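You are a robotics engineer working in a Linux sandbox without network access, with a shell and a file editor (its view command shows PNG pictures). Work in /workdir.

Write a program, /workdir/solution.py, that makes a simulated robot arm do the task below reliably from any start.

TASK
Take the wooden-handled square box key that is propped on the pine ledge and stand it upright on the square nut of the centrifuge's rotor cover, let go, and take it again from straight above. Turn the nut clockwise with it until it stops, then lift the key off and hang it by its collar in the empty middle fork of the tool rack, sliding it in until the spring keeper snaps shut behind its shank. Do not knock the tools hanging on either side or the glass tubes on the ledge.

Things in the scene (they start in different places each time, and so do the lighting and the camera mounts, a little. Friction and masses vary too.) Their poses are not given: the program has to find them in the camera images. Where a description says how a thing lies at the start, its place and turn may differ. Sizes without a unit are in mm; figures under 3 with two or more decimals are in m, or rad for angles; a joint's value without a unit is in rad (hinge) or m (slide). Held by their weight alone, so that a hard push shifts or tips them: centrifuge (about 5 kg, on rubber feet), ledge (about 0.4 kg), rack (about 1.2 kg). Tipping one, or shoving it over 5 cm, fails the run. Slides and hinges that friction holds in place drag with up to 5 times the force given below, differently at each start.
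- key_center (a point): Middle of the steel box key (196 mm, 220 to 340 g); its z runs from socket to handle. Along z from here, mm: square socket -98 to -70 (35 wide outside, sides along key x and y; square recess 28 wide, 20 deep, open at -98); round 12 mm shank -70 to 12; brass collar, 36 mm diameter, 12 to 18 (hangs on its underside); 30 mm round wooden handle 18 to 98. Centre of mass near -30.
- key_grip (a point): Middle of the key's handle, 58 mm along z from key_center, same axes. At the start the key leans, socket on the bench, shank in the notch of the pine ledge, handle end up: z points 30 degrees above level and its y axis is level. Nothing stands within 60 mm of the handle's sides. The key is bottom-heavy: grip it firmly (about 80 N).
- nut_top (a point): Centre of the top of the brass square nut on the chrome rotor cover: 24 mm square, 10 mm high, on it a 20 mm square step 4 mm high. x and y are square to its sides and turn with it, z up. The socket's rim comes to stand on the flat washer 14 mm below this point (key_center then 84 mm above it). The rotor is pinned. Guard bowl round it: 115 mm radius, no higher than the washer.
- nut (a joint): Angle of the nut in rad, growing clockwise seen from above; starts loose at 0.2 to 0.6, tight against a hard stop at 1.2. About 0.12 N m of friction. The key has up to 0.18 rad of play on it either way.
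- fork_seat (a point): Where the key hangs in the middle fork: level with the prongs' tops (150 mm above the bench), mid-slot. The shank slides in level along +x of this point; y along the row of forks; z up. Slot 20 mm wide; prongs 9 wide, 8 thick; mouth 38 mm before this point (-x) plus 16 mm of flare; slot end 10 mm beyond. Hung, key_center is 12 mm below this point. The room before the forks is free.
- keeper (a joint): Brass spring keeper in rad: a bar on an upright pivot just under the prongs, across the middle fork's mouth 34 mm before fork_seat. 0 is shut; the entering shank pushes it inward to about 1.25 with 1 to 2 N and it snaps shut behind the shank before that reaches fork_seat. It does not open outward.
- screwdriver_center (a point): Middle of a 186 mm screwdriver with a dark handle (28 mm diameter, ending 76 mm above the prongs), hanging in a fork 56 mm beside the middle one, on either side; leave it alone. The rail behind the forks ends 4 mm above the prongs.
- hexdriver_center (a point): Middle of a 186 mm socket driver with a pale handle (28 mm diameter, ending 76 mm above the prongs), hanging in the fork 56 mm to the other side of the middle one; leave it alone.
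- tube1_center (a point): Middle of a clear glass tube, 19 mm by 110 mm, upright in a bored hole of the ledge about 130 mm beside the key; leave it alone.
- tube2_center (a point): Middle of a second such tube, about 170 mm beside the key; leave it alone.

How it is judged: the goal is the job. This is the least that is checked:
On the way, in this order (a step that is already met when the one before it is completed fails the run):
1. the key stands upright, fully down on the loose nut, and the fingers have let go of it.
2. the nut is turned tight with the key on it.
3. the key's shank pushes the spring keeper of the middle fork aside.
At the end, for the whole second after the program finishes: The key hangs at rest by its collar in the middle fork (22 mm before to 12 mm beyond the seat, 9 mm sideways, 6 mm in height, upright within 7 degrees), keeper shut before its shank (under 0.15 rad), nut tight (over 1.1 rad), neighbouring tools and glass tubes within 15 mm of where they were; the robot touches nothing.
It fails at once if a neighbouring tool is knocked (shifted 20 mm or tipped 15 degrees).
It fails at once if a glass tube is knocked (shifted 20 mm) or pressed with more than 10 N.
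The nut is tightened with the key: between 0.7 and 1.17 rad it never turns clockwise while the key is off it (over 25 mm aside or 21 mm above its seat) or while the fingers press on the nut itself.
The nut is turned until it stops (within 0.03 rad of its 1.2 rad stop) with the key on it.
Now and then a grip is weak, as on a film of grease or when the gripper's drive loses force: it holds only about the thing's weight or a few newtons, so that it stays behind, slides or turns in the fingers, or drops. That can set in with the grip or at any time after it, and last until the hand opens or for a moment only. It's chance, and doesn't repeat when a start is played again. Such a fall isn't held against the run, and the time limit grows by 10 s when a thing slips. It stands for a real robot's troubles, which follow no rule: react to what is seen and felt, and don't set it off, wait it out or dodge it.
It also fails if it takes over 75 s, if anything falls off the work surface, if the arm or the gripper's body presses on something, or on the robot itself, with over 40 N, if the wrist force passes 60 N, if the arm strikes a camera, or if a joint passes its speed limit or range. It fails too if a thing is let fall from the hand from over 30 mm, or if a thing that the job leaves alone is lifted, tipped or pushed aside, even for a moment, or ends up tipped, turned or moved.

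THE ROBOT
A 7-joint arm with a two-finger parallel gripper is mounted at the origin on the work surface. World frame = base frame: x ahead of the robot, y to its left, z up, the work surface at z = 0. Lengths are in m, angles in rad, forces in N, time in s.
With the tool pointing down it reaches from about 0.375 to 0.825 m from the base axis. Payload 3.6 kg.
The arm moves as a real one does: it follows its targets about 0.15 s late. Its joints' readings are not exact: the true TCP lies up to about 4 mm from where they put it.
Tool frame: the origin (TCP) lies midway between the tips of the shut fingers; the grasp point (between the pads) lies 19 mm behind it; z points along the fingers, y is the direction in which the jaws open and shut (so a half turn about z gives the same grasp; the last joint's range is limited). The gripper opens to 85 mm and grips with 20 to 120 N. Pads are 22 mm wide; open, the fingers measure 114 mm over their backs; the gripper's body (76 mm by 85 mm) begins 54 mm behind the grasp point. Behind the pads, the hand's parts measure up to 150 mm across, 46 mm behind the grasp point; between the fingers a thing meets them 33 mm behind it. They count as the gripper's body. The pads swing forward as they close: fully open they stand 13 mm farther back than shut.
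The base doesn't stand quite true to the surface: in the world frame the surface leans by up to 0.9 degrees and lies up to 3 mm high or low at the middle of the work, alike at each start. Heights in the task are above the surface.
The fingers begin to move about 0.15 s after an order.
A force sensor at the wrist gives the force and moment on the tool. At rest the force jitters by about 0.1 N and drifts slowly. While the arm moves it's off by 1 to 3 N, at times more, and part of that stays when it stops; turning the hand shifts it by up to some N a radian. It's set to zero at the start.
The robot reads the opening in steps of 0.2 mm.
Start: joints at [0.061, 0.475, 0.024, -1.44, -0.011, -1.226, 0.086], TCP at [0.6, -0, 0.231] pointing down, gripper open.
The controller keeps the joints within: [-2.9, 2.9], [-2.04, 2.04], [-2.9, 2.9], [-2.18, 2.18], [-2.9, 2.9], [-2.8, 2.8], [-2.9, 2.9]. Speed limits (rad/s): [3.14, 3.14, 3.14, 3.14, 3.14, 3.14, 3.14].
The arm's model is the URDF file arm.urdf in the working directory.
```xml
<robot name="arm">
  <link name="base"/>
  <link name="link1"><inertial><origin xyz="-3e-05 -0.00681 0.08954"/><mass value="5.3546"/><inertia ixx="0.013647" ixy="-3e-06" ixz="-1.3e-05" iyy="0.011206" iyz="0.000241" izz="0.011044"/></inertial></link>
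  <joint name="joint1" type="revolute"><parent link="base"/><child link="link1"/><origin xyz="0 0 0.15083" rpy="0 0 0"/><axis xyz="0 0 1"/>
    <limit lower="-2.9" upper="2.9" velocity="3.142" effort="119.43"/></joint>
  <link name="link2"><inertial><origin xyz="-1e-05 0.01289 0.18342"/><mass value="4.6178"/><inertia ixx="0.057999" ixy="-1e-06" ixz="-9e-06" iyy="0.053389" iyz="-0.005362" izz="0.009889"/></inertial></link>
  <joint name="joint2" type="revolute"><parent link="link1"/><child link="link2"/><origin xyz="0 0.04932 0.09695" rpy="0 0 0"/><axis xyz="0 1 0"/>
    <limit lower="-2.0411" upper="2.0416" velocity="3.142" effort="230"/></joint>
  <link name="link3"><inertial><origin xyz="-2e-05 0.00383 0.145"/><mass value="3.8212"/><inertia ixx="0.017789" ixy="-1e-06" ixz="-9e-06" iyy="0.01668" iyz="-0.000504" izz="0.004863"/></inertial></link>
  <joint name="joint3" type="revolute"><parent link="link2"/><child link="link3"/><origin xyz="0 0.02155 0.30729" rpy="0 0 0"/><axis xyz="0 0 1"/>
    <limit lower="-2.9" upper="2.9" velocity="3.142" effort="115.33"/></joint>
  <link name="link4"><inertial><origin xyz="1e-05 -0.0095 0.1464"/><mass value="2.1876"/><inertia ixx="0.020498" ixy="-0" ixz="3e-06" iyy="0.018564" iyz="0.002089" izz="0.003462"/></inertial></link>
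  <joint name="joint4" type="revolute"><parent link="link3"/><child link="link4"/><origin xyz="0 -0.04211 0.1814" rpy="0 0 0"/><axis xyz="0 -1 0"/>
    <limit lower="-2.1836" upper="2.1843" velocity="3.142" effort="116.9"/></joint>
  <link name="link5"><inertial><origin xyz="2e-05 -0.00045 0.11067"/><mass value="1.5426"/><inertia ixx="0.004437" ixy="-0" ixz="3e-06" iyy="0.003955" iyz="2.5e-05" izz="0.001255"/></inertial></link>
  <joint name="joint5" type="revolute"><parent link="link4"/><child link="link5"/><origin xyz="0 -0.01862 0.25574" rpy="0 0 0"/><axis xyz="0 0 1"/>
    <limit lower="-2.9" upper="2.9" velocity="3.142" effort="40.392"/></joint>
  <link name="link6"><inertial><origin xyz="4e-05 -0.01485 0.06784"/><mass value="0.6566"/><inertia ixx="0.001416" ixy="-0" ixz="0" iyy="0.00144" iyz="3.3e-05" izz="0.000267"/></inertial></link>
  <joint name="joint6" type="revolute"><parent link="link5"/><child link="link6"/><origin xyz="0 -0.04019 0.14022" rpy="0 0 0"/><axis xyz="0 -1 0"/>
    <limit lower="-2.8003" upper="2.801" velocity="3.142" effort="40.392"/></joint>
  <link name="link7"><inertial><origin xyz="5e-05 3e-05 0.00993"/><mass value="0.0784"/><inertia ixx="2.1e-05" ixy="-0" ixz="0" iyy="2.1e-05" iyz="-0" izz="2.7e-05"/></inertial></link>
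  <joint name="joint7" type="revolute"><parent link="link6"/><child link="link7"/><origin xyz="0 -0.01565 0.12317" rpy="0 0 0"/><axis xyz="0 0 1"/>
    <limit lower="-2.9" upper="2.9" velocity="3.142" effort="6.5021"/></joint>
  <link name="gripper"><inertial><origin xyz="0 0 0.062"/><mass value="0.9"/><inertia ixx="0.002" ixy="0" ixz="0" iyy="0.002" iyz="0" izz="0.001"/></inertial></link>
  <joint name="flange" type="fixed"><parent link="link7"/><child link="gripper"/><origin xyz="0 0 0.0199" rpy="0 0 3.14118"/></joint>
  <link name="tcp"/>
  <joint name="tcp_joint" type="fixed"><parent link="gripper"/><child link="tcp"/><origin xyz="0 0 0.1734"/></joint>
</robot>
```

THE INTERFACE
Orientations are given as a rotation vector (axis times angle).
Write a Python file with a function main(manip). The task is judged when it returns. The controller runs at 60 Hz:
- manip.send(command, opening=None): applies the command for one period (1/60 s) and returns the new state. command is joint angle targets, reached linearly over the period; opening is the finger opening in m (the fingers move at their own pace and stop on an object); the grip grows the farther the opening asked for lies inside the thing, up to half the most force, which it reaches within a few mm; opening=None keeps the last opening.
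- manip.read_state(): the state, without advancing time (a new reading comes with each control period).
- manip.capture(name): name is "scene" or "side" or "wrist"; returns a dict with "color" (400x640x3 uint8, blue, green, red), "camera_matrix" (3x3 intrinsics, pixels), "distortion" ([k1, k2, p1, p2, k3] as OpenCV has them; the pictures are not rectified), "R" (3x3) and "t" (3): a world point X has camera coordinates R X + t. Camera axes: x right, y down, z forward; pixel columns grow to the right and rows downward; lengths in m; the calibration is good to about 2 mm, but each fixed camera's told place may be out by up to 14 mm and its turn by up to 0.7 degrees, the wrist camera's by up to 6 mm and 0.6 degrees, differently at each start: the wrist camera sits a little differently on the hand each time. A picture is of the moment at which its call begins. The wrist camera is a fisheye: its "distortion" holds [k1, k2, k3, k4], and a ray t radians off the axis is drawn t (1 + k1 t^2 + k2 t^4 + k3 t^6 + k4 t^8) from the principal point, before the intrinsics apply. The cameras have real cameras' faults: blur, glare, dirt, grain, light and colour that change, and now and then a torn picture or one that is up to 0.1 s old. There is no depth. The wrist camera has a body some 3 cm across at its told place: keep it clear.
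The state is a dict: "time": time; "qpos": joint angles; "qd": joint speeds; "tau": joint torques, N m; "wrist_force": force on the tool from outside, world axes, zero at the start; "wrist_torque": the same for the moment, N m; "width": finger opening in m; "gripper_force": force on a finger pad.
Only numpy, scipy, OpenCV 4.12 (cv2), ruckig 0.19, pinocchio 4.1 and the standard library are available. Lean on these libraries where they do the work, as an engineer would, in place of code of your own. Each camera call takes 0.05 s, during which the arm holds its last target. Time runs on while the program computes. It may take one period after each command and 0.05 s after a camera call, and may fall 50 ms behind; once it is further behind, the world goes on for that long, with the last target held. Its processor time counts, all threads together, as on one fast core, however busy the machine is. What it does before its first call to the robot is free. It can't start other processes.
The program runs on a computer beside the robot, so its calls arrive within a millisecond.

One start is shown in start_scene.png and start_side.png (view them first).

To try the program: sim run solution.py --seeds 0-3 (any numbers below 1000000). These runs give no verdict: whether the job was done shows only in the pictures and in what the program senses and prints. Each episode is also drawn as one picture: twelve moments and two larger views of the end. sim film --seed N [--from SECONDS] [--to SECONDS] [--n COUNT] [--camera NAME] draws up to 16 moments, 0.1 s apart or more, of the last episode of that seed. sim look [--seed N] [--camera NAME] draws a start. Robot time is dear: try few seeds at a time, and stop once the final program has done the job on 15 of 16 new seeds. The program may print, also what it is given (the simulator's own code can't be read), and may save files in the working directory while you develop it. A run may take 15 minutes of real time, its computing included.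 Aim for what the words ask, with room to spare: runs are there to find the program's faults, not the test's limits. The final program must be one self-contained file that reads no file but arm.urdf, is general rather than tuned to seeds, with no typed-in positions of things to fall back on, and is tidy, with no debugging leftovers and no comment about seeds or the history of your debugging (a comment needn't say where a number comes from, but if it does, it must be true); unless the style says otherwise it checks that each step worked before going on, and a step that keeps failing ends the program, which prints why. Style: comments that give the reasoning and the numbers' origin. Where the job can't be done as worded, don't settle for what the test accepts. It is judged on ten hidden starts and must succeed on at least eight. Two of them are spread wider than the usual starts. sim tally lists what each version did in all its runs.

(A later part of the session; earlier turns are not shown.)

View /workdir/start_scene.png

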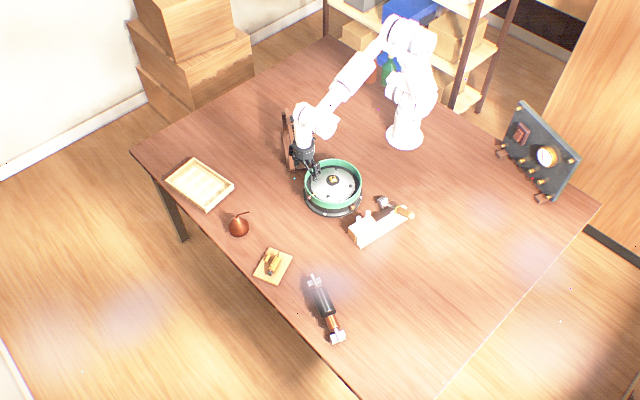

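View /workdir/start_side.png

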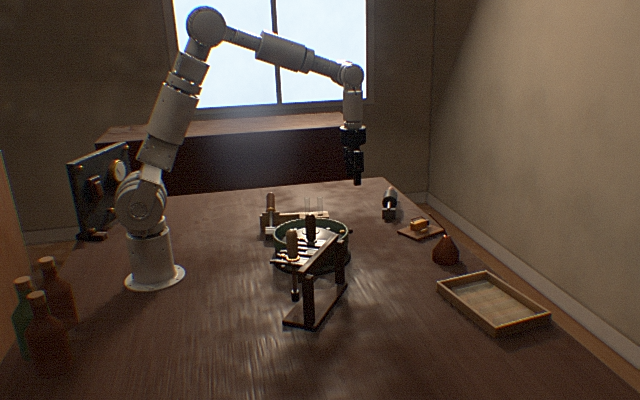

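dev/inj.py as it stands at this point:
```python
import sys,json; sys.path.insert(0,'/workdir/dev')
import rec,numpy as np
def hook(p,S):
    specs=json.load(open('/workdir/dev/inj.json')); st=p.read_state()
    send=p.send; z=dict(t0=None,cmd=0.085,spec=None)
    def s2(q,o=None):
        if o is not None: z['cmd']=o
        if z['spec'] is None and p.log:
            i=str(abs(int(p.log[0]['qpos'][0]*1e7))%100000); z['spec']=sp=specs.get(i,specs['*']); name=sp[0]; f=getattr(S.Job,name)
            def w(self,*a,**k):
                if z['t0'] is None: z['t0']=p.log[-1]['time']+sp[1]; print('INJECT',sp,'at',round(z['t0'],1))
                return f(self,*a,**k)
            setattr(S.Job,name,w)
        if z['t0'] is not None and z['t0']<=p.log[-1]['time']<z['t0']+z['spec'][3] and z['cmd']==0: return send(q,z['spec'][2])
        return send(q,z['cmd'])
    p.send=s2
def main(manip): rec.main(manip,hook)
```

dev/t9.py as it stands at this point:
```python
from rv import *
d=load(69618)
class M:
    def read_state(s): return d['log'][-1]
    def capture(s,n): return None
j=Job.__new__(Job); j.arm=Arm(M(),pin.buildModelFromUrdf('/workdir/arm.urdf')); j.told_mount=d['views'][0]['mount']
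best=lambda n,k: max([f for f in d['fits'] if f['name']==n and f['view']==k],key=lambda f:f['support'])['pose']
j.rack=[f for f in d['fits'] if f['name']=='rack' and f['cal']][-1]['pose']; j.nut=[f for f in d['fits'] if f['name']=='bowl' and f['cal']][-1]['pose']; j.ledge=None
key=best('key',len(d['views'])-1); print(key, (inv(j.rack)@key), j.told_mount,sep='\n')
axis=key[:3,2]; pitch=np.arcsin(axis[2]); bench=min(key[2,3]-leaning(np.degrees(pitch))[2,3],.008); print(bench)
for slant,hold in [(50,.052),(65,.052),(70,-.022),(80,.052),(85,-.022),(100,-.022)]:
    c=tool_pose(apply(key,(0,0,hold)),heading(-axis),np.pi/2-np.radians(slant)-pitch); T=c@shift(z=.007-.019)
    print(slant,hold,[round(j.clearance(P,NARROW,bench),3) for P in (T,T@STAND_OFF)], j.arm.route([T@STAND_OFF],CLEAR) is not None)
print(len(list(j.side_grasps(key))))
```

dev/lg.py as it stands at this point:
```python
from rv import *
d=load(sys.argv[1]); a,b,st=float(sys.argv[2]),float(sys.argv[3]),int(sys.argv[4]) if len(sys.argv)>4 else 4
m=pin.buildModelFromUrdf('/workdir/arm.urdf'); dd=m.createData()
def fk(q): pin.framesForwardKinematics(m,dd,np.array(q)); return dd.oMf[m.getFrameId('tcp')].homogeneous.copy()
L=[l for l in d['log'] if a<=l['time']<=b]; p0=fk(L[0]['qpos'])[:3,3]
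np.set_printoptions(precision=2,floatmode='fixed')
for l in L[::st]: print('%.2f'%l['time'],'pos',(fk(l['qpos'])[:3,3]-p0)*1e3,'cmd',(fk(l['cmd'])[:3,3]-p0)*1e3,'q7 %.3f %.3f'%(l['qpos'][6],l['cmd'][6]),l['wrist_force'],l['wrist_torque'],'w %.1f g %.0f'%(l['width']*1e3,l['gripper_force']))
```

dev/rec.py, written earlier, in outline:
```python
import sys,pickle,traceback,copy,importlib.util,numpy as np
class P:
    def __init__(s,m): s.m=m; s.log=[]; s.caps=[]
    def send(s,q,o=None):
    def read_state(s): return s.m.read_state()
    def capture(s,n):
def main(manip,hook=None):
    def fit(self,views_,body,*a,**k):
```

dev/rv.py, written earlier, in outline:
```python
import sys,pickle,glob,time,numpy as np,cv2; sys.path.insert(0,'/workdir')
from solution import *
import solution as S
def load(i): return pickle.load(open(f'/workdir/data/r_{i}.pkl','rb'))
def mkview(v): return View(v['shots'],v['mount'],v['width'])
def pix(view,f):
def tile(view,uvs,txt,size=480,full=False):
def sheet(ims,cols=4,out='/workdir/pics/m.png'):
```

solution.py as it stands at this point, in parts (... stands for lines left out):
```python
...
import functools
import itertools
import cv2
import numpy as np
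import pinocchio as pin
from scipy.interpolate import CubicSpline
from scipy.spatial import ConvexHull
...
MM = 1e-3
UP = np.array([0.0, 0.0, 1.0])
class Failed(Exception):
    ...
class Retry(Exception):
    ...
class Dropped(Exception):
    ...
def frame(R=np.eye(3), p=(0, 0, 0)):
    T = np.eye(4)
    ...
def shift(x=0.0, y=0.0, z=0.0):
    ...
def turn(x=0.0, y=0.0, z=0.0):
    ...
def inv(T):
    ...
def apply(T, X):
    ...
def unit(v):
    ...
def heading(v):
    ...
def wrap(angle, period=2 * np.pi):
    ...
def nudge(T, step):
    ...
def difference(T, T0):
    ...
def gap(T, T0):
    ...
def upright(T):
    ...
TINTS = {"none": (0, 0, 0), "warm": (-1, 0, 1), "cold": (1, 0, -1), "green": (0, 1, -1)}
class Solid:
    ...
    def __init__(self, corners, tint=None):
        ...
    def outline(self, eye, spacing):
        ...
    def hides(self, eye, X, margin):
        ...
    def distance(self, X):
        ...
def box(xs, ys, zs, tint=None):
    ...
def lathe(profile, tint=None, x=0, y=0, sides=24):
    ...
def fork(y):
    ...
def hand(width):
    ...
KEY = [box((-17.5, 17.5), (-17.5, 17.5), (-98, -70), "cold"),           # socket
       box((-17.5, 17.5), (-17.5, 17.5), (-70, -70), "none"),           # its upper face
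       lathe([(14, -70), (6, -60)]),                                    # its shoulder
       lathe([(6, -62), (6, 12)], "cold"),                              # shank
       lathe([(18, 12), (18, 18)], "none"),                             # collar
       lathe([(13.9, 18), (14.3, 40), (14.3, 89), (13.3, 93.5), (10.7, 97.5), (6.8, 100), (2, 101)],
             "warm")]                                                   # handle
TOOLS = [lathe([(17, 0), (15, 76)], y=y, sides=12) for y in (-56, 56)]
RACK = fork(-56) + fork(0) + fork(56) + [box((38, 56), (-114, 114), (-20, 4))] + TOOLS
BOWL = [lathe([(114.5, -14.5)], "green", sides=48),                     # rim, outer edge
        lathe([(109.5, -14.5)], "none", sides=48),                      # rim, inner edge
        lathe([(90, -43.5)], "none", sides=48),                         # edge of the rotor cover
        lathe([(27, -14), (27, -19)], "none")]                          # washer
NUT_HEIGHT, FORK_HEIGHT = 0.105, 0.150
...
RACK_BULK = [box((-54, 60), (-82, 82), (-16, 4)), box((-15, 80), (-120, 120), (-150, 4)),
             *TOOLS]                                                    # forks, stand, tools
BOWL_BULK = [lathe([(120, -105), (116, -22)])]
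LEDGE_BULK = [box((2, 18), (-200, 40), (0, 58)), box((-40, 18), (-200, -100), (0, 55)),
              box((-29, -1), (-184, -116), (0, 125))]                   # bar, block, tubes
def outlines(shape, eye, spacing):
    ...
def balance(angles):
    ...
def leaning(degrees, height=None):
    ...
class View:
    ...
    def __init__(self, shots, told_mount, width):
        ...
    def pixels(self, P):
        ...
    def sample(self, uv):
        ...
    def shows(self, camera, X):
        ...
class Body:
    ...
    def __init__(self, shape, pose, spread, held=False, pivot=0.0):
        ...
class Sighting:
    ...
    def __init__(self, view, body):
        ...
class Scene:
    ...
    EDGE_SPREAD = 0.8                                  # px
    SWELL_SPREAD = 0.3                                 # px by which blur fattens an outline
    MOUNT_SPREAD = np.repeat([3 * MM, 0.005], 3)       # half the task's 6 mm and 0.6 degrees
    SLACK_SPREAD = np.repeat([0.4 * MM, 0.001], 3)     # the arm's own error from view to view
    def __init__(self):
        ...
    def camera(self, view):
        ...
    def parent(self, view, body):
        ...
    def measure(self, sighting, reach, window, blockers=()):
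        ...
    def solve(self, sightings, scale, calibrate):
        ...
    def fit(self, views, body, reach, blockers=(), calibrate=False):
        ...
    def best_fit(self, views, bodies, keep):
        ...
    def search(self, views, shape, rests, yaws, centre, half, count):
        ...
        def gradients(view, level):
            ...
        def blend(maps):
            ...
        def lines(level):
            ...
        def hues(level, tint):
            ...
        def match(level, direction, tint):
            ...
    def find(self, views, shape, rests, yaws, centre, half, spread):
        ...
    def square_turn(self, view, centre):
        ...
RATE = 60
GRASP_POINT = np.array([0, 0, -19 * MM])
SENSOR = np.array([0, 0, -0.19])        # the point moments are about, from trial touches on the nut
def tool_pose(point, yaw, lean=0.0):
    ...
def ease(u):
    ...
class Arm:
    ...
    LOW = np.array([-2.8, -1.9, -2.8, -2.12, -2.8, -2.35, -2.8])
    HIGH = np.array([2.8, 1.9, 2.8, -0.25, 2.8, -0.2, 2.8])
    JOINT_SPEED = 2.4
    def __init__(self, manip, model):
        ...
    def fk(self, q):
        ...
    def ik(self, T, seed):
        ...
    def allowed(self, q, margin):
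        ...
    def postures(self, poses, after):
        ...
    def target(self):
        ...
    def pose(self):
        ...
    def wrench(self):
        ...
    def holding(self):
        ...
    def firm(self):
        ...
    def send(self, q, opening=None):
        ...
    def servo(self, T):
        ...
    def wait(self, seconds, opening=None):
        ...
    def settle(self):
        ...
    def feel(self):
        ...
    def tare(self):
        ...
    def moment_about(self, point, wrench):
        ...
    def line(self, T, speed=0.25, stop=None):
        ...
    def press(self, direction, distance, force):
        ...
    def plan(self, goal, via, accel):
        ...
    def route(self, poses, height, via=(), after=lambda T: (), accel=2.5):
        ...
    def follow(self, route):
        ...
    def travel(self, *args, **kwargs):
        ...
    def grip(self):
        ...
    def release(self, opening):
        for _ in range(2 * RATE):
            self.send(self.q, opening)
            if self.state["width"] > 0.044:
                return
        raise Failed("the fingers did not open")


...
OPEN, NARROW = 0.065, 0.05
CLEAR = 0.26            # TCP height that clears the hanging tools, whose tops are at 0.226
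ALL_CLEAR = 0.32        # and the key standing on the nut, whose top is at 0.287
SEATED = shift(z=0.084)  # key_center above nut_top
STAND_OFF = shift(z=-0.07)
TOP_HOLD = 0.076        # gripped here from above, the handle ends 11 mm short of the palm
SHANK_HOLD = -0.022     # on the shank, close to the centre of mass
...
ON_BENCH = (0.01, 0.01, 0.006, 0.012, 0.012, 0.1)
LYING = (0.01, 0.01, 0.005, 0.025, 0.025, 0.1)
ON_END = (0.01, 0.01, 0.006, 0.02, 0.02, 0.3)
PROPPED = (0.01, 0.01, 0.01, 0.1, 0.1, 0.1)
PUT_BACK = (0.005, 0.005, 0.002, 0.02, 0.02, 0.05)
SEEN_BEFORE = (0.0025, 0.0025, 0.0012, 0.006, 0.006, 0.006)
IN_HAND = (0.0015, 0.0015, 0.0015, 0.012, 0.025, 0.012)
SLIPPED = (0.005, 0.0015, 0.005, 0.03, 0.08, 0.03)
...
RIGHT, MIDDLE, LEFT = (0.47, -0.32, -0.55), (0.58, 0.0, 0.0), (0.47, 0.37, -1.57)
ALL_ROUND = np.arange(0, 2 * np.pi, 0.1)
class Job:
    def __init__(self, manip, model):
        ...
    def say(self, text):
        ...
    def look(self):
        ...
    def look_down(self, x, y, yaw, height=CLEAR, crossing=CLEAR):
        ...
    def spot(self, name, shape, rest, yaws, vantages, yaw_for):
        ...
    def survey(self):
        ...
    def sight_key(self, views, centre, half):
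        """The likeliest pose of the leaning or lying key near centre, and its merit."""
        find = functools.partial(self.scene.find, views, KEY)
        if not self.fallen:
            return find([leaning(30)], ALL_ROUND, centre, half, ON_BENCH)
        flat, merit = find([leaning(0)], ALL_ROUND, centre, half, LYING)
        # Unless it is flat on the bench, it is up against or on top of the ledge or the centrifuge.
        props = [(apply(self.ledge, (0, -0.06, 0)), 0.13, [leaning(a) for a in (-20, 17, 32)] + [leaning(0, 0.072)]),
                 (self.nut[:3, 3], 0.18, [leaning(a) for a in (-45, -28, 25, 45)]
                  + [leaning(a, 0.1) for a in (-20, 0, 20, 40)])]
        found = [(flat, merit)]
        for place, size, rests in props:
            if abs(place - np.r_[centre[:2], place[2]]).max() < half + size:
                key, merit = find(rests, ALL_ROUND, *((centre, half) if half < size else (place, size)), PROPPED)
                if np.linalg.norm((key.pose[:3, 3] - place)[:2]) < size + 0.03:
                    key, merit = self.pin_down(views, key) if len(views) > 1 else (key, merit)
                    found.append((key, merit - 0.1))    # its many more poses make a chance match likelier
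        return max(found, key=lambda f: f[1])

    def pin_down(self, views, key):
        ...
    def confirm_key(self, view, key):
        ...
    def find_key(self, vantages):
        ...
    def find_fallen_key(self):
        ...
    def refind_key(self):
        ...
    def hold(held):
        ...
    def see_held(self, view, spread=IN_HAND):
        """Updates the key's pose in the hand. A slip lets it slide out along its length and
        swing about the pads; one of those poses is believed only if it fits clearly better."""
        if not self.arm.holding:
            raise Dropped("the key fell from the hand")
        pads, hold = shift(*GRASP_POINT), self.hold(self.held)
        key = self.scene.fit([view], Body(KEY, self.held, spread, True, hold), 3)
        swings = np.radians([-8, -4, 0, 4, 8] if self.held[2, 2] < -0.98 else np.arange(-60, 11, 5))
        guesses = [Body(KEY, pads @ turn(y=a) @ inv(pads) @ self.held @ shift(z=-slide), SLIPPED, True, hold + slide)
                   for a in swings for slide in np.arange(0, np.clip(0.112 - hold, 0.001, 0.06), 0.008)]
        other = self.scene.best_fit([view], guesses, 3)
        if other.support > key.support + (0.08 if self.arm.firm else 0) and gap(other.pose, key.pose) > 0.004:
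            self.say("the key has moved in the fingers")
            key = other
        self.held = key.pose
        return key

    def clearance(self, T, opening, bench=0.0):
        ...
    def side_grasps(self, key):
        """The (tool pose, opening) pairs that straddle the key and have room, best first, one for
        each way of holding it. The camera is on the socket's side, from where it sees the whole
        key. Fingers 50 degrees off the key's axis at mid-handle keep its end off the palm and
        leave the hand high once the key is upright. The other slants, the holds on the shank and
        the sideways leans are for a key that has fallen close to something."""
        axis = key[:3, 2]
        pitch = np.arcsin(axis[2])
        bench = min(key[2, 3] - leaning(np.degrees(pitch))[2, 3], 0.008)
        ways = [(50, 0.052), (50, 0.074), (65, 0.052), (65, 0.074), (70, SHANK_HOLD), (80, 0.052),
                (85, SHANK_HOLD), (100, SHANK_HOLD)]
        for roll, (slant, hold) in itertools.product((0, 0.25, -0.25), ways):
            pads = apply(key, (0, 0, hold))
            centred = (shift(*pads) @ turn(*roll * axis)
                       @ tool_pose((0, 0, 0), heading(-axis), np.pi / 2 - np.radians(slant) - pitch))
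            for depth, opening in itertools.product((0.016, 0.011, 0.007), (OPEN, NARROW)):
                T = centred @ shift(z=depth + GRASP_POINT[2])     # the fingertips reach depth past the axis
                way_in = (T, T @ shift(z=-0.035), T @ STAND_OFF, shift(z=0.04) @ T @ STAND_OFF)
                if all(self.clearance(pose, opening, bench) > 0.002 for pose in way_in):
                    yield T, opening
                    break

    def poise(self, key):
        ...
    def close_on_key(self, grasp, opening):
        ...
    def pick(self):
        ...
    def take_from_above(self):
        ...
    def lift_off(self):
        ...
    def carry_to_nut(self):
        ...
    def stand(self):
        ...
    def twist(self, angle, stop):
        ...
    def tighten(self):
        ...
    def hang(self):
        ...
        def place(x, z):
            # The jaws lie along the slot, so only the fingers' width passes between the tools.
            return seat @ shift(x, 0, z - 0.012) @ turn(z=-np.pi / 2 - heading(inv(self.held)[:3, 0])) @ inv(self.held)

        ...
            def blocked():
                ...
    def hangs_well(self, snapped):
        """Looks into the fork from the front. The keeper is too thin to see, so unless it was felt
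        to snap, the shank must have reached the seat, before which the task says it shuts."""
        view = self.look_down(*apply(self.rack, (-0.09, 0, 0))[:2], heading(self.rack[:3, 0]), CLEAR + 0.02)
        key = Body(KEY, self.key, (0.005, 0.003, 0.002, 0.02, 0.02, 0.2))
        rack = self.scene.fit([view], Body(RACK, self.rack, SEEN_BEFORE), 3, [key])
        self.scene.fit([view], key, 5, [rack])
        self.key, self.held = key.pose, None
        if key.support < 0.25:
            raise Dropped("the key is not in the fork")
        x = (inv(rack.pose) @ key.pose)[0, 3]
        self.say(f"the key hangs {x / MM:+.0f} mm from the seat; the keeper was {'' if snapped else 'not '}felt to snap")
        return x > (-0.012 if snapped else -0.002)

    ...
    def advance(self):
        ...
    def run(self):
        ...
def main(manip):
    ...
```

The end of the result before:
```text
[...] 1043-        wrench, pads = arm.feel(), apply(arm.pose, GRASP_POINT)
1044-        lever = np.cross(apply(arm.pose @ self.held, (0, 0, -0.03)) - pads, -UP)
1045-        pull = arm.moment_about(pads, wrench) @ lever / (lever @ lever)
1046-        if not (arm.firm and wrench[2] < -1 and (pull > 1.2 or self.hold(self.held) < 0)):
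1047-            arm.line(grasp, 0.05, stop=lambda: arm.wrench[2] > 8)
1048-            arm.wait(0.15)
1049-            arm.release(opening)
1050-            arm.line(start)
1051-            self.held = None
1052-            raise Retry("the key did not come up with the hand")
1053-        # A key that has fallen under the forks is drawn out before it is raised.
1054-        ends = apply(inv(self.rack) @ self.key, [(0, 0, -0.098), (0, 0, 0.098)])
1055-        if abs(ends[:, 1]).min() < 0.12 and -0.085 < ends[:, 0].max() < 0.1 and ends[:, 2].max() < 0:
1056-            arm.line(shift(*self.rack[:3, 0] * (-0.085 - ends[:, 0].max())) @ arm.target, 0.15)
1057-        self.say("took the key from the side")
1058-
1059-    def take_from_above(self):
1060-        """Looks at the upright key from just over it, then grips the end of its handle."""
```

```bash
cd /workdir && python3 - <<'E'
s=open('solution.py').read()
def rep(a,b):
    global s
    assert s.count(a)==1,(s.count(a),a); s=s.replace(a,b)
rep('''        props = [(apply(self.ledge, (0, -0.06, 0)), 0.13, [leaning(a) for a in (-20, 17, 32)] + [leaning(0, 0.072)]),
                 (self.nut[:3, 3], 0.18, [leaning(a) for a in (-45, -28, 25, 45)]
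                  + [leaning(a, 0.1) for a in (-20, 0, 20, 40)])]
''','''        by_ledge = [leaning(a) for a in (-20, 17, 32)] + [leaning(0, 0.072)]
        by_bowl = [leaning(a) for a in (-45, -28, 25, 45)] + [leaning(a, 0.1) for a in (-20, 0, 20, 40)]
        props = [(apply(self.ledge, (0, -0.06, 0)), 0.13, by_ledge), (self.nut[:3, 3], 0.18, by_bowl)]
''')
rep('''        guesses = [Body(KEY, pads @ turn(y=a) @ inv(pads) @ self.held @ shift(z=-slide), SLIPPED, True, hold + slide)
                   for a in swings for slide in np.arange(0, np.clip(0.112 - hold, 0.001, 0.06), 0.008)]
''','''        slides = np.arange(0, np.clip(0.112 - hold, 0.001, 0.06), 0.008)
        guesses = [Body(KEY, pads @ turn(y=a) @ inv(pads) @ self.held @ shift(z=-d), SLIPPED, True, hold + d)
                   for a in swings for d in slides]
''')
rep('''            return seat @ shift(x, 0, z - 0.012) @ turn(z=-np.pi / 2 - heading(inv(self.held)[:3, 0])) @ inv(self.held)
''','''            tool = inv(self.held)
            return seat @ shift(x, 0, z - 0.012) @ turn(z=-np.pi / 2 - heading(tool[:3, 0])) @ tool
''')
rep('''        self.say(f"the key hangs {x / MM:+.0f} mm from the seat; the keeper was {'' if snapped else 'not '}felt to snap")
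''','''        self.say(f"the key hangs {x / MM:+.0f} mm from the seat, keeper {'' if snapped else 'not '}felt to snap")
''')
open('solution.py','w').write(s)
E
sim run dev/inj.py --seeds 28-29
```

```text
seed 28: ran (35.78 s, 2.86 s of it while the program computed)
  peaks (forces smoothed over 0.04 s; joint_speed as a share of its limit): {'wrist_N': 12.38, 'joint_speed': 0.76}
  printed:
      7.9 s  found the rack and the nut
     13.4 s  took the key from the side
     18.8 s  the key stands on the nut
     22.0 s  took the key from above
     24.7 s  the nut is tight (1.3 N m against its stop)
    INJECT ['hang', 0.45, 0.032, 0.3] at 26.1
     27.5 s  the key fell from the hand; looking for it
    Stopped: the key lies where the hand has no room to take it
    /workdir/data/r_69618.pkl end 33.6
seed 29: ran (55.2 s, 7.18 s of it while the program computed)
  peaks (forces smoothed over 0.04 s; joint_speed as a share of its limit): {'wrist_N': 10.56, 'joint_speed': 0.76}
  printed:
      7.7 s  found the rack and the nut
     13.3 s  took the key from the side
    INJECT ['carry_to_nut', 0.75, 0.032, 0.3] at 14.0
     15.3 s  the key fell from the hand; looking for it
     30.2 s  took the key from the side
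     37.2 s  the key stands on the nut
     40.5 s  took the key from above
     43.6 s  the nut is tight (1.2 N m against its stop)
     53.4 s  the key hangs +2 mm from the seat, keeper felt to snap
     53.4 s  done
    /workdir/data/r_69283.pkl end 53.4
seed 28 drawn, picture: /workdir/pics/film_61_28.png
seed 29 drawn, picture: /workdir/pics/film_61_29.png
2 run
```

```bash
cd /workdir/dev && cat >> t9.py <<'E'
for T,o in j.side_grasps(key):
    print(T,o, j.arm.route([T@STAND_OFF],CLEAR) is not None, len(j.arm.postures([T@STAND_OFF],lambda T:[T @ inv(STAND_OFF), shift(z=0.15) @ T])))
E
python3 t9.py; sim tally | tail -3
```

View /workdir/pics/film_61_29.png

```text
[[-0.     0.913 -0.409  0.536]
 [ 0.016 -0.409 -0.913 -0.254]
 [-1.    -0.007 -0.014  0.022]
 [ 0.     0.     0.     1.   ]]
[[-0.018  0.968  0.252 -0.069]
 [ 0.011  0.252 -0.968  0.092]
 [-1.    -0.015 -0.016 -0.13 ]
 [ 0.     0.     0.     1.   ]]
[[ 0.001 -0.965 -0.264  0.067]
 [ 1.     0.001  0.    -0.021]
 [-0.    -0.264  0.965 -0.142]
 [ 0.     0.     0.     1.   ]]
0.003382473975913066
50 0.052 [np.float64(-0.053), np.float64(-0.053)] True
65 0.052 [np.float64(-0.037), np.float64(-0.034)] True
70 -0.022 [np.float64(-0.027), np.float64(-0.027)] True
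80 0.052 [np.float64(-0.022), np.float64(-0.031)] True
85 -0.022 [np.float64(-0.022), np.float64(-0.017)] True
100 -0.022 [np.float64(0.001), np.float64(0.003)] True
0
version 7, dev/hint.py: 2 runs, on seeds 3,11; peak wrist force 10 N, highest fall 0 mm, largest shift of a thing to be left alone 2 mm
version 8, dev/inj.py: 19 runs, on seeds 1,3,6,11,20,23-26,28-30; peak wrist force 17 N, highest fall 162 mm, largest shift of a thing to be left alone 4 mm
The program as it stands hasn't run.
```

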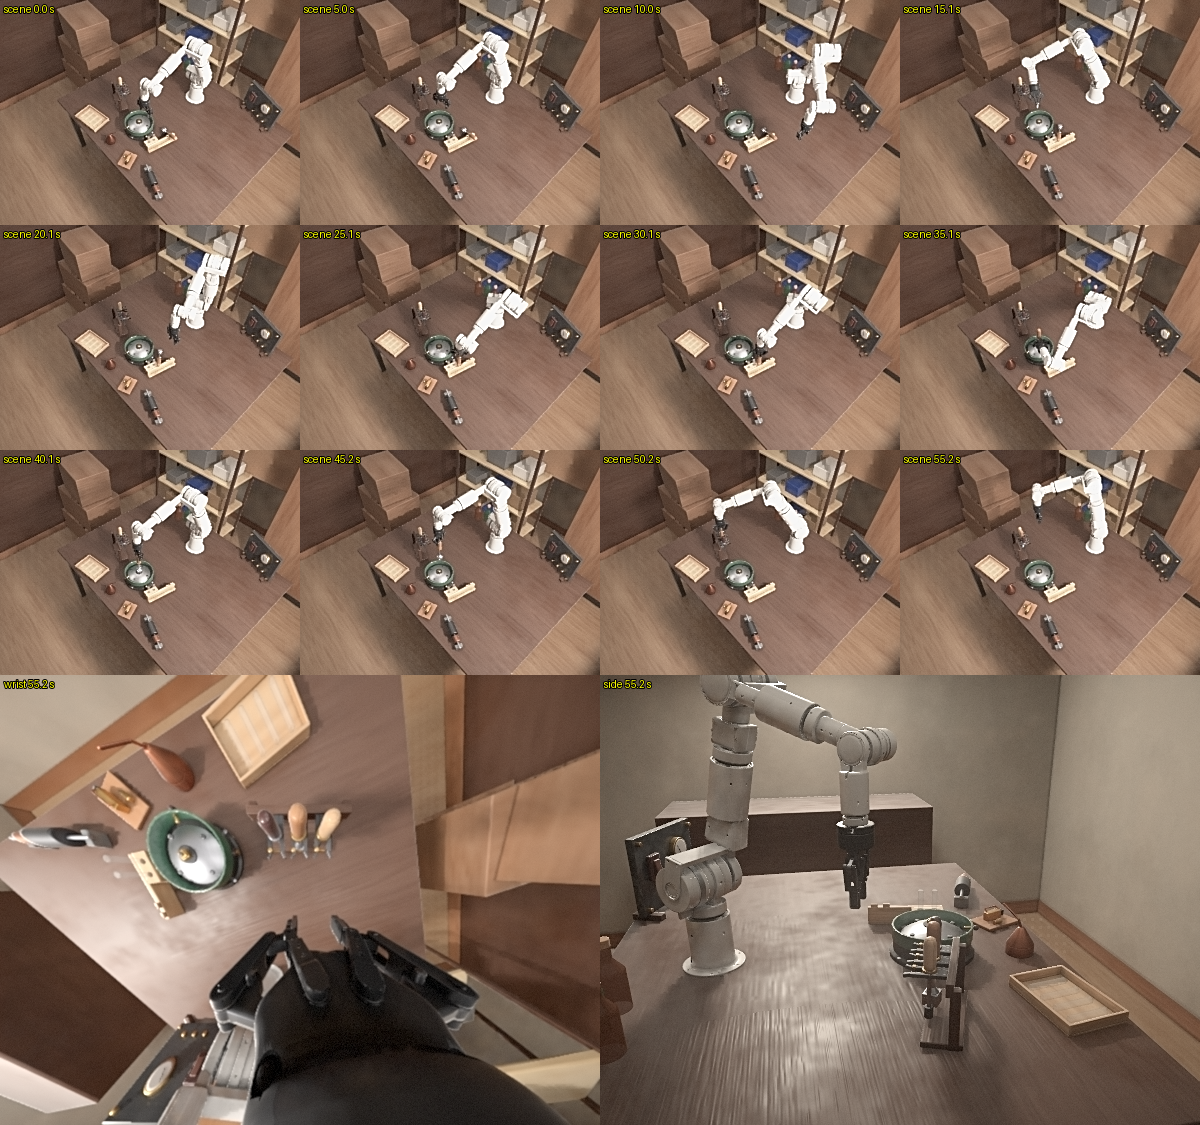

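```bash
cd /workdir/dev && cat >> t9.py <<'E'
print()
for roll in (0,.15,-.15,.25,-.25,.4,-.4):
  for slant,hold in [(80,.052),(70,-.022),(85,-.022),(100,-.022)]:
    c=shift(*apply(key,(0,0,hold)))@turn(*roll*axis)@tool_pose((0,0,0),heading(-axis),np.pi/2-np.radians(slant)-pitch); T=c@shift(z=.007-.019)
    print(roll,slant,hold,[np.array([j.clearance(P,o,bench) for P in (T,T@shift(z=-.035),T@STAND_OFF,shift(z=.04)@T@STAND_OFF)]) for o in (.05,.034)])
E
python3 t9.py | tail -28
```

```text
0 80 0.052 [array([-0.022, -0.051, -0.031, -0.019]), array([-0.021, -0.051, -0.032, -0.019])]
0 70 -0.022 [array([-0.027, -0.037, -0.027, -0.004]), array([-0.027, -0.037, -0.027, -0.005])]
0 85 -0.022 [array([-0.022, -0.026, -0.017,  0.006]), array([-0.022, -0.026, -0.017,  0.006])]
0 100 -0.022 [array([0.001, 0.002, 0.003, 0.005]), array([0.001, 0.007, 0.011, 0.011])]
0.15 80 0.052 [array([-0.022, -0.032, -0.032, -0.015]), array([-0.022, -0.032, -0.033, -0.016])]
0.15 70 -0.022 [array([-0.019, -0.02 , -0.031, -0.006]), array([-0.019, -0.02 , -0.027, -0.008])]
0.15 85 -0.022 [array([-0.015, -0.011, -0.007,  0.011]), array([-0.015, -0.011, -0.007,  0.009])]
0.15 100 -0.022 [array([-0.002,  0.002,  0.006,  0.021]), array([-0.002,  0.002,  0.006,  0.021])]
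-0.15 80 0.052 [array([-0.03 , -0.054, -0.044, -0.018]), array([-0.023, -0.054, -0.036, -0.019])]
-0.15 70 -0.022 [array([-0.04 , -0.049, -0.035, -0.023]), array([-0.04 , -0.049, -0.035, -0.023])]
-0.15 85 -0.022 [array([-0.019, -0.021, -0.022, -0.001]), array([-0.019, -0.021, -0.019,  0.   ])]
-0.15 100 -0.022 [array([-0.006, -0.004, -0.004,  0.003]), array([-0.004, -0.002, -0.004,  0.001])]
0.25 80 0.052 [array([-0.019, -0.02 , -0.031, -0.014]), array([-0.019, -0.02 , -0.027, -0.013])]
0.25 70 -0.022 [array([-0.013, -0.008, -0.023, -0.007]), array([-0.013, -0.008, -0.015,  0.   ])]
0.25 85 -0.022 [array([-0.006,  0.001, -0.003,  0.012]), array([-0.006,  0.   , -0.005,  0.01 ])]
0.25 100 -0.022 [array([0.   , 0.009, 0.019, 0.019]), array([0.   , 0.009, 0.019, 0.019])]
-0.25 80 0.052 [array([-0.034, -0.052, -0.05 , -0.026]), array([-0.032, -0.052, -0.047, -0.026])]
-0.25 70 -0.022 [array([-0.045, -0.05 , -0.04 , -0.036]), array([-0.045, -0.05 , -0.04 , -0.036])]
-0.25 85 -0.022 [array([-0.022, -0.024, -0.026, -0.007]), array([-0.022, -0.021, -0.026, -0.005])]
-0.25 100 -0.022 [array([-0.016, -0.012, -0.016,  0.006]), array([-0.016, -0.012, -0.016,  0.004])]
0.4 80 0.052 [array([-0.014, -0.005, -0.016, -0.008]), array([-0.014, -0.003, -0.009, -0.   ])]
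0.4 70 -0.022 [array([-0.001, -0.002, -0.005,  0.004]), array([-0.001,  0.001,  0.002,  0.002])]
0.4 85 -0.022 [array([ 0.002, -0.001,  0.006,  0.011]), array([0.005, 0.001, 0.013, 0.013])]
0.4 100 -0.022 [array([0.002, 0.021, 0.024, 0.024]), array([0.005, 0.02 , 0.022, 0.022])]
-0.4 80 0.052 [array([-0.044, -0.059, -0.061, -0.034]), array([-0.044, -0.059, -0.058, -0.03 ])]
-0.4 70 -0.022 [array([-0.045, -0.044, -0.053, -0.044]), array([-0.045, -0.044, -0.047, -0.044])]
-0.4 85 -0.022 [array([-0.03 , -0.038, -0.03 , -0.018]), array([-0.03 , -0.038, -0.03 , -0.015])]
-0.4 100 -0.022 [array([-0.017, -0.019, -0.01 ,  0.007]), array([-0.017, -0.019, -0.01 ,  0.008])]
```

```bash
cd /workdir && python3 - <<'E'
s=open('solution.py').read()
def rep(a,b):
    global s
    assert s.count(a)==1,(s.count(a),a); s=s.replace(a,b)
rep('''        ways = [(50, 0.052), (50, 0.074), (65, 0.052), (65, 0.074), (70, SHANK_HOLD), (80, 0.052),
                (85, SHANK_HOLD), (100, SHANK_HOLD)]
        for roll, (slant, hold) in itertools.product((0, 0.25, -0.25), ways):
''','''        ways = [(50, 0.052), (50, 0.074), (65, 0.052), (65, 0.074), (70, SHANK_HOLD), (80, 0.052),
                (85, SHANK_HOLD)]
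        for roll, (slant, hold) in itertools.product((0, 0.25, -0.25, 0.5, -0.5), ways):
            openings = (OPEN, NARROW) if hold > 0 else (NARROW, 0.034)
''')
rep("itertools.product((0.016, 0.011, 0.007), (OPEN, NARROW))","itertools.product((0.016, 0.011, 0.007), openings)")
rep('''            if self.state["width"] > 0.044:''','''            if self.state["width"] > min(opening - 0.005, 0.044):''')
open('solution.py','w').write(s)
E
cd dev; python3 t9.py | sed -n 13,40p | head -30
```

```text
0.003382473975913066
50 0.052 [np.float64(-0.053), np.float64(-0.053)] True
65 0.052 [np.float64(-0.037), np.float64(-0.034)] True
70 -0.022 [np.float64(-0.027), np.float64(-0.027)] True
80 0.052 [np.float64(-0.022), np.float64(-0.031)] True
85 -0.022 [np.float64(-0.022), np.float64(-0.017)] True
100 -0.022 [np.float64(0.001), np.float64(0.003)] True
2
[[ 0.233  0.798  0.556  0.549]
 [ 0.921 -0.365  0.139 -0.233]
 [ 0.314  0.479 -0.82   0.017]
 [ 0.     0.     0.     1.   ]] 0.034 True 0
[[ 0.369  0.798  0.477  0.548]
 [ 0.925 -0.365 -0.104 -0.234]
 [ 0.091  0.479 -0.873  0.017]
 [ 0.     0.     0.     1.   ]] 0.034 True 0

0 80 0.052 [array([-0.022, -0.051, -0.031, -0.019]), array([-0.021, -0.051, -0.032, -0.019])]
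0 70 -0.022 [array([-0.027, -0.037, -0.027, -0.004]), array([-0.027, -0.037, -0.027, -0.005])]
0 85 -0.022 [array([-0.022, -0.026, -0.017,  0.006]), array([-0.022, -0.026, -0.017,  0.006])]
0 100 -0.022 [array([0.001, 0.002, 0.003, 0.005]), array([0.001, 0.007, 0.011, 0.011])]
0.15 80 0.052 [array([-0.022, -0.032, -0.032, -0.015]), array([-0.022, -0.032, -0.033, -0.016])]
0.15 70 -0.022 [array([-0.019, -0.02 , -0.031, -0.006]), array([-0.019, -0.02 , -0.027, -0.008])]
0.15 85 -0.022 [array([-0.015, -0.011, -0.007,  0.011]), array([-0.015, -0.011, -0.007,  0.009])]
0.15 100 -0.022 [array([-0.002,  0.002,  0.006,  0.021]), array([-0.002,  0.002,  0.006,  0.021])]
-0.15 80 0.052 [array([-0.03 , -0.054, -0.044, -0.018]), array([-0.023, -0.054, -0.036, -0.019])]
-0.15 70 -0.022 [array([-0.04 , -0.049, -0.035, -0.023]), array([-0.04 , -0.049, -0.035, -0.023])]
-0.15 85 -0.022 [array([-0.019, -0.021, -0.022, -0.001]), array([-0.019, -0.021, -0.019,  0.   ])]
```

```bash
cd /workdir/dev && sed -i '/^print()$/,$d' t9.py && cat >> t9.py <<'E'
for T,o in j.side_grasps(key):
    for q,_ in j.arm.postures([T@STAND_OFF],lambda T:[]):
        print(q, j.arm.ik(T,q), j.arm.ik(shift(z=.15)@T@STAND_OFF,q))
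E
python3 t9.py | tail -8
```

```text
 [ 0.314  0.479 -0.82   0.017]
 [ 0.     0.     0.     1.   ]] 0.034 True 0
[[ 0.369  0.798  0.477  0.548]
 [ 0.925 -0.365 -0.104 -0.234]
 [ 0.091  0.479 -0.873  0.017]
 [ 0.     0.     0.     1.   ]] 0.034 True 0
[-1.032  0.461  0.5   -2.075  0.79  -0.337 -2.569] [-0.962  0.616  0.5   -2.022  0.865 -0.215 -2.657] [-1.048  0.19   0.5   -1.96   0.578 -0.66  -2.21 ]
[-0.074  0.556 -0.5   -1.963  1.187 -0.395 -2.67 ] [-0.104  0.725 -0.5   -1.896  1.466 -0.418 -2.917] [ 0.028  0.286 -0.5   -1.874  0.459 -0.554 -1.925]
```

```bash
cd /workdir/dev && cat hint.py; ls; python3 lg.py 69579 11.3 14.2 5
```

```text
import sys; sys.path.insert(0,'/workdir/dev')
import rec,numpy as np
S=rec.S
def hook(p,S):
    def stand(self,hold):
        arm=self.arm; on=self.carry_to_nut(); view=self.look(); key=self.see_held(view,hold)
        nut=self.scene.fit([view],S.Body(S.BOWL,self.nut,S.SEEN_BEFORE),5,[key]).pose; seat=nut@on
        print('tool dir in seat',(S.inv(seat)@arm.pose)[:3,2])
        for aim in [(0,0),(3,0),(-3,0),(0,3),(0,-3),(6,0),(-6,0),(0,6),(0,-6),(4,4),(-4,-4)]:
            aim=np.array(aim)*1e-3
            arm.line(seat@S.shift(*aim,.018)@S.inv(self.held)); arm.settle(); arm.tare()
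            t=arm.press(-seat[:3,2],.024,4); arm.wait(.2); off=S.inv(seat)@arm.pose@self.held; w=arm.feel()
            m=seat[:3,:3].T@arm.moment_about(S.apply(arm.pose@self.held,(0,0,-.098)),w)
            w2=w.copy(); w2[:2]=0; m2=seat[:3,:3].T@arm.moment_about(S.apply(arm.pose@self.held,(0,0,-.098)),w2)
            print(aim*1e3,off[:3,3]*1e3,np.array([-m[1],m[0]])/w[2]*1e3,np.array([-m2[1],m2[0]])/w[2]*1e3,seat[:3,:3].T@w[:3])
            arm.line(seat@S.shift(*aim,.02)@S.inv(self.held))
        raise S.Failed('test over')
    S.Job.stand=stand
def main(manip): rec.main(manip,hook)
base.py
ctl.py
hint.py
inj.json
inj.py
kp.py
lg.py
probe0.py
probe1.py
probe2.py
rec.py
rv.py
show.py
t.py
t2.py
t3.py
t4.py
t5.py
t9.py
v1.py
vis.py
vt.py
11.30 pos [0.00 0.00 0.00] cmd [-1.72  2.01 -1.79] q7 2.604 2.604 [-0.39 -2.98  0.40] [ 0.08 -0.04 -0.02] w 64.9 g 0
11.64 pos [-1.40  1.66 -1.48] cmd [-1.72  2.01 -1.79] q7 2.604 2.604 [ 0.16 -2.85  0.33] [ 0.09 -0.04 -0.03] w 64.9 g 0
11.72 pos [-1.59  1.95 -1.60] cmd [-1.73  1.98 -1.93] q7 2.604 2.604 [-0.04 -2.69  0.35] [ 0.09 -0.04 -0.03] w 64.9 g 0
11.81 pos [-1.68  2.14 -1.79] cmd [-2.07  1.07 -6.71] q7 2.604 2.605 [ 0.07 -2.98  0.78] [ 0.09 -0.05 -0.03] w 64.9 g 0
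11.89 pos [-1.83  2.25 -4.17] cmd [ -3.05  -1.58 -20.47] q7 2.604 2.607 [-0.41 -2.80  1.49] [ 0.08 -0.03 -0.02] w 64.9 g 0
11.97 pos [ -2.96   1.96 -12.83] cmd [ -4.44  -5.38 -40.24] q7 2.606 2.612 [-1.18 -2.83  0.87] [ 0.08 -0.04 -0.01] w 64.9 g 0
12.06 pos [ -4.90   0.75 -28.15] cmd [ -5.77  -9.04 -59.29] q7 2.609 2.616 [-1.45 -0.65  0.88] [ 0.14 -0.03 -0.03] w 64.9 g 0
12.14 pos [ -6.27  -3.18 -46.26] cmd [ -6.60 -11.34 -71.30] q7 2.613 2.620 [-1.72 -2.75 -0.48] [ 0.09 -0.04 -0.02] w 64.9 g 0
12.22 pos [ -7.71  -6.54 -61.64] cmd [ -6.83 -11.96 -74.55] q7 2.617 2.621 [-2.04 -3.27 -0.74] [ 0.09 -0.04 -0.03] w 64.9 g 0
12.31 pos [ -8.09  -9.11 -70.30] cmd [ -6.83 -11.96 -74.55] q7 2.619 2.621 [ 0.75 -2.89 -1.21] [ 0.10 -0.03 -0.03] w 64.9 g 0
12.39 pos [ -7.35 -10.82 -73.26] cmd [ -6.83 -11.96 -74.55] q7 2.620 2.621 [-0.20 -2.50 -0.48] [ 0.09 -0.05 -0.02] w 64.9 g 0
12.47 pos [ -6.59 -12.09 -74.03] cmd [ -6.83 -11.96 -74.55] q7 2.620 2.621 [-0.53 -2.61 -0.42] [ 0.09 -0.05 -0.03] w 64.9 g 0
12.56 pos [ -6.07 -13.03 -74.22] cmd [ -6.83 -11.96 -74.55] q7 2.620 2.621 [-0.04 -2.52 -0.16] [ 0.08 -0.06 -0.02] w 63.7 g 0
12.64 pos [ -6.16 -12.90 -74.32] cmd [ -6.83 -11.96 -74.55] q7 2.620 2.621 [-0.40 -2.77  0.22] [ 0.08 -0.04 -0.02] w 51.9 g 0
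12.72 pos [ -6.45 -12.39 -74.38] cmd [ -6.83 -11.96 -74.55] q7 2.620 2.621 [-0.25 -2.60 -0.15] [ 0.10 -0.03 -0.02] w 39.4 g 0
12.81 pos [ -6.59 -11.86 -74.36] cmd [ -6.83 -11.96 -74.55] q7 2.620 2.621 [ 0.37 -3.29  1.59] [-0.08 -0.07 -0.02] w 28.4 g 59
12.89 pos [ -6.72 -11.74 -74.38] cmd [ -6.83 -11.96 -74.55] q7 2.618 2.621 [-0.43 -3.15  1.33] [-0.06 -0.02 -0.02] w 28.4 g 59
12.97 pos [ -6.72 -11.76 -74.40] cmd [ -6.83 -11.96 -74.13] q7 2.618 2.620 [-0.26 -3.06  1.70] [-0.03 -0.01 -0.01] w 28.4 g 59
13.06 pos [ -6.71 -11.74 -74.39] cmd [ -6.83 -11.97 -66.72] q7 2.619 2.618 [-0.17 -3.17  1.72] [-0.04 -0.06  0.01] w 28.4 g 59
13.14 pos [ -8.33 -12.83 -73.58] cmd [ -6.83 -11.97 -62.57] q7 2.619 2.616 [-1.17 -2.68 -3.82] [ 0.49 -0.15 -0.04] w 28.4 g 59
13.22 pos [ -9.23 -13.59 -69.51] cmd [ -6.83 -11.97 -62.57] q7 2.620 2.616 [-1.49 -3.64 -2.45] [ 0.34 -0.12 -0.03] w 28.4 g 59
13.31 pos [ -8.40 -12.85 -66.38] cmd [ -6.83 -11.97 -62.57] q7 2.619 2.616 [-0.41 -2.74 -3.88] [ 0.38 -0.16 -0.03] w 28.4 g 59
13.39 pos [ -8.06 -12.36 -64.85] cmd [ -6.83 -11.97 -62.57] q7 2.618 2.616 [-0.35 -2.97 -3.19] [ 0.39 -0.15 -0.04] w 28.4 g 59
13.47 pos [ -7.79 -11.99 -64.00] cmd [ -6.83 -11.97 -62.57] q7 2.618 2.616 [-0.09 -3.12 -3.03] [ 0.39 -0.16 -0.03] w 28.4 g 59
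13.56 pos [ -7.56 -11.76 -63.47] cmd [ -6.83 -11.97 -62.57] q7 2.617 2.616 [-0.29 -2.78 -2.64] [ 0.39 -0.15 -0.03] w 28.4 g 59
13.64 pos [ -7.41 -11.64 -63.13] cmd [ -6.84 -11.97 -61.14] q7 2.617 2.616 [-0.09 -2.82 -2.77] [ 0.39 -0.16 -0.03] w 28.4 g 59
13.72 pos [ -7.46 -11.62 -62.25] cmd [ -6.83 -11.97 -52.82] q7 2.617 2.613 [ 0.13 -3.02 -3.97] [ 0.41 -0.17 -0.03] w 28.4 g 59
13.81 pos [ -7.70 -11.78 -57.61] cmd [ -6.83 -11.97 -34.82] q7 2.615 2.608 [ 0.46 -3.57 -5.24] [ 0.45 -0.16 -0.03] w 28.4 g 59
13.89 pos [ -7.61 -11.93 -45.50] cmd [ -6.83 -11.97  -7.86] q7 2.611 2.599 [-0.01 -2.74 -5.36] [ 0.45 -0.17 -0.03] w 28.4 g 59
13.97 pos [ -7.24 -12.15 -24.88] cmd [ -6.83 -11.97  24.90] q7 2.604 2.590 [-1.22 -0.82 -3.65] [ 0.44 -0.17 -0.04] w 28.4 g 59
14.06 pos [ -6.61 -12.25   3.07] cmd [ -6.83 -11.98  58.94] q7 2.596 2.581 [-1.98 -0.90 -2.12] [ 0.41 -0.17 -0.02] w 28.4 g 59
14.14 pos [ -6.09 -12.07  35.15] cmd [ -6.39 -13.85  89.47] q7 2.587 2.567 [ 0.55 -2.62 -2.64] [ 0.38 -0.16 -0.02] w 28.4 g 59
```

```bash
cd /workdir && cat > dev/ledge.py <<'E'
import sys,pickle; sys.path.insert(0,'/workdir/dev')
import rec,numpy as np
S=rec.S
def hook(p,S):
    g0=S.Arm.grip; p0=S.Job.pick; out=[]
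    def pick(self):
        arm=self.arm; start=arm.target
        def snap(n): v=self.look(); out.append((n,v.image.astype(np.uint8),v.K,v.D,self.scene.camera(v)))
        snap('poised')
        def grip(a): snap('open'); g0(a); snap('shut')
        S.Arm.grip=grip
        p0(self); snap('lifted')
        arm.line(S.shift(z=.06)@arm.target); arm.line(start); snap('away')
        pickle.dump((out,self.ledge,self.key),open(f"/workdir/data/l_{abs(int(p.log[0]['qpos'][0]*1e7))%100000}.pkl",'wb'))
        raise S.Failed('test over')
    S.Job.pick=pick
def main(manip):
    p=rec.P(manip); hook(p,S); S.main(p)
E
sim run dev/ledge.py --seeds 22-24,31; sim tally | tail -2
cd dev; cat > lv.py <<'E'
from rv import *
ims=[]
for p in sorted(glob.glob('/workdir/data/l_*.pkl')):
    out,ledge,key=pickle.load(open(p,'rb'))
    for n,im,K,D,cam in out:
        v=View.__new__(View); v.image=im.astype(np.float32); v.K=K; v.D=D
        x,y=np.mgrid[-60:60:.6,-210:60:.6]*MM
        r=v.sample(v.pixels(apply(inv(cam)@ledge,np.dstack([x,y,0*x+.058])))); r=(np.clip(r/np.percentile(r,99),0,1)*255).astype(np.uint8)
        for yy in (-200,-150,0,40): r[:,int((yy+210)/.6)]=(0,255,0)
        r[100]=(0,255,0)
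        cv2.putText(r,p[-9:-4]+n,(4,16),0,.5,(0,255,255),1); ims.append(r)
n=len(ims)//5; sheet([ims[5*i+k] for k in range(5) for i in range(n)],n)
E
python3 lv.py
```

View /workdir/pics/m.png

```text
seed 22: ran (18.02 s, 0.95 s of it while the program computed)
  peaks (forces smoothed over 0.04 s; joint_speed as a share of its limit): {'wrist_N': 4.29, 'joint_speed': 0.76}
  printed:
      8.2 s  found the rack and the nut
     15.1 s  took the key from the side
    Stopped: test over
seed 23: ran (18.12 s, 0.97 s of it while the program computed)
  peaks (forces smoothed over 0.04 s; joint_speed as a share of its limit): {'wrist_N': 4.55, 'joint_speed': 0.76}
  printed:
      8.1 s  found the rack and the nut
     15.0 s  took the key from the side
    Stopped: test over
seed 24: ran (16.99 s, 0.86 s of it while the program computed)
  peaks (forces smoothed over 0.04 s; joint_speed as a share of its limit): {'wrist_N': 4.12, 'joint_speed': 0.76}
  printed:
      7.5 s  found the rack and the nut
     14.2 s  took the key from the side
    Stopped: test over
seed 31: ran (18.36 s, 1.02 s of it while the program computed)
  peaks (forces smoothed over 0.04 s; joint_speed as a share of its limit): {'wrist_N': 4.39, 'joint_speed': 0.76}
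  printed:
      8.2 s  found the rack and the nut
     15.3 s  took the key from the side
    Stopped: test over
seed 22 drawn, picture: /workdir/pics/film_65_22.png
seed 23 drawn, picture: /workdir/pics/film_65_23.png
seed 24 drawn, picture: /workdir/pics/film_65_24.png
seed 31 drawn, picture: /workdir/pics/film_65_31.png
4 run
version 9, dev/ledge.py: 4 runs, on seeds 22-24,31; peak wrist force 4 N, highest fall 0 mm, largest shift of a thing to be left alone 3 mm
The program as it stands hasn't run.
```

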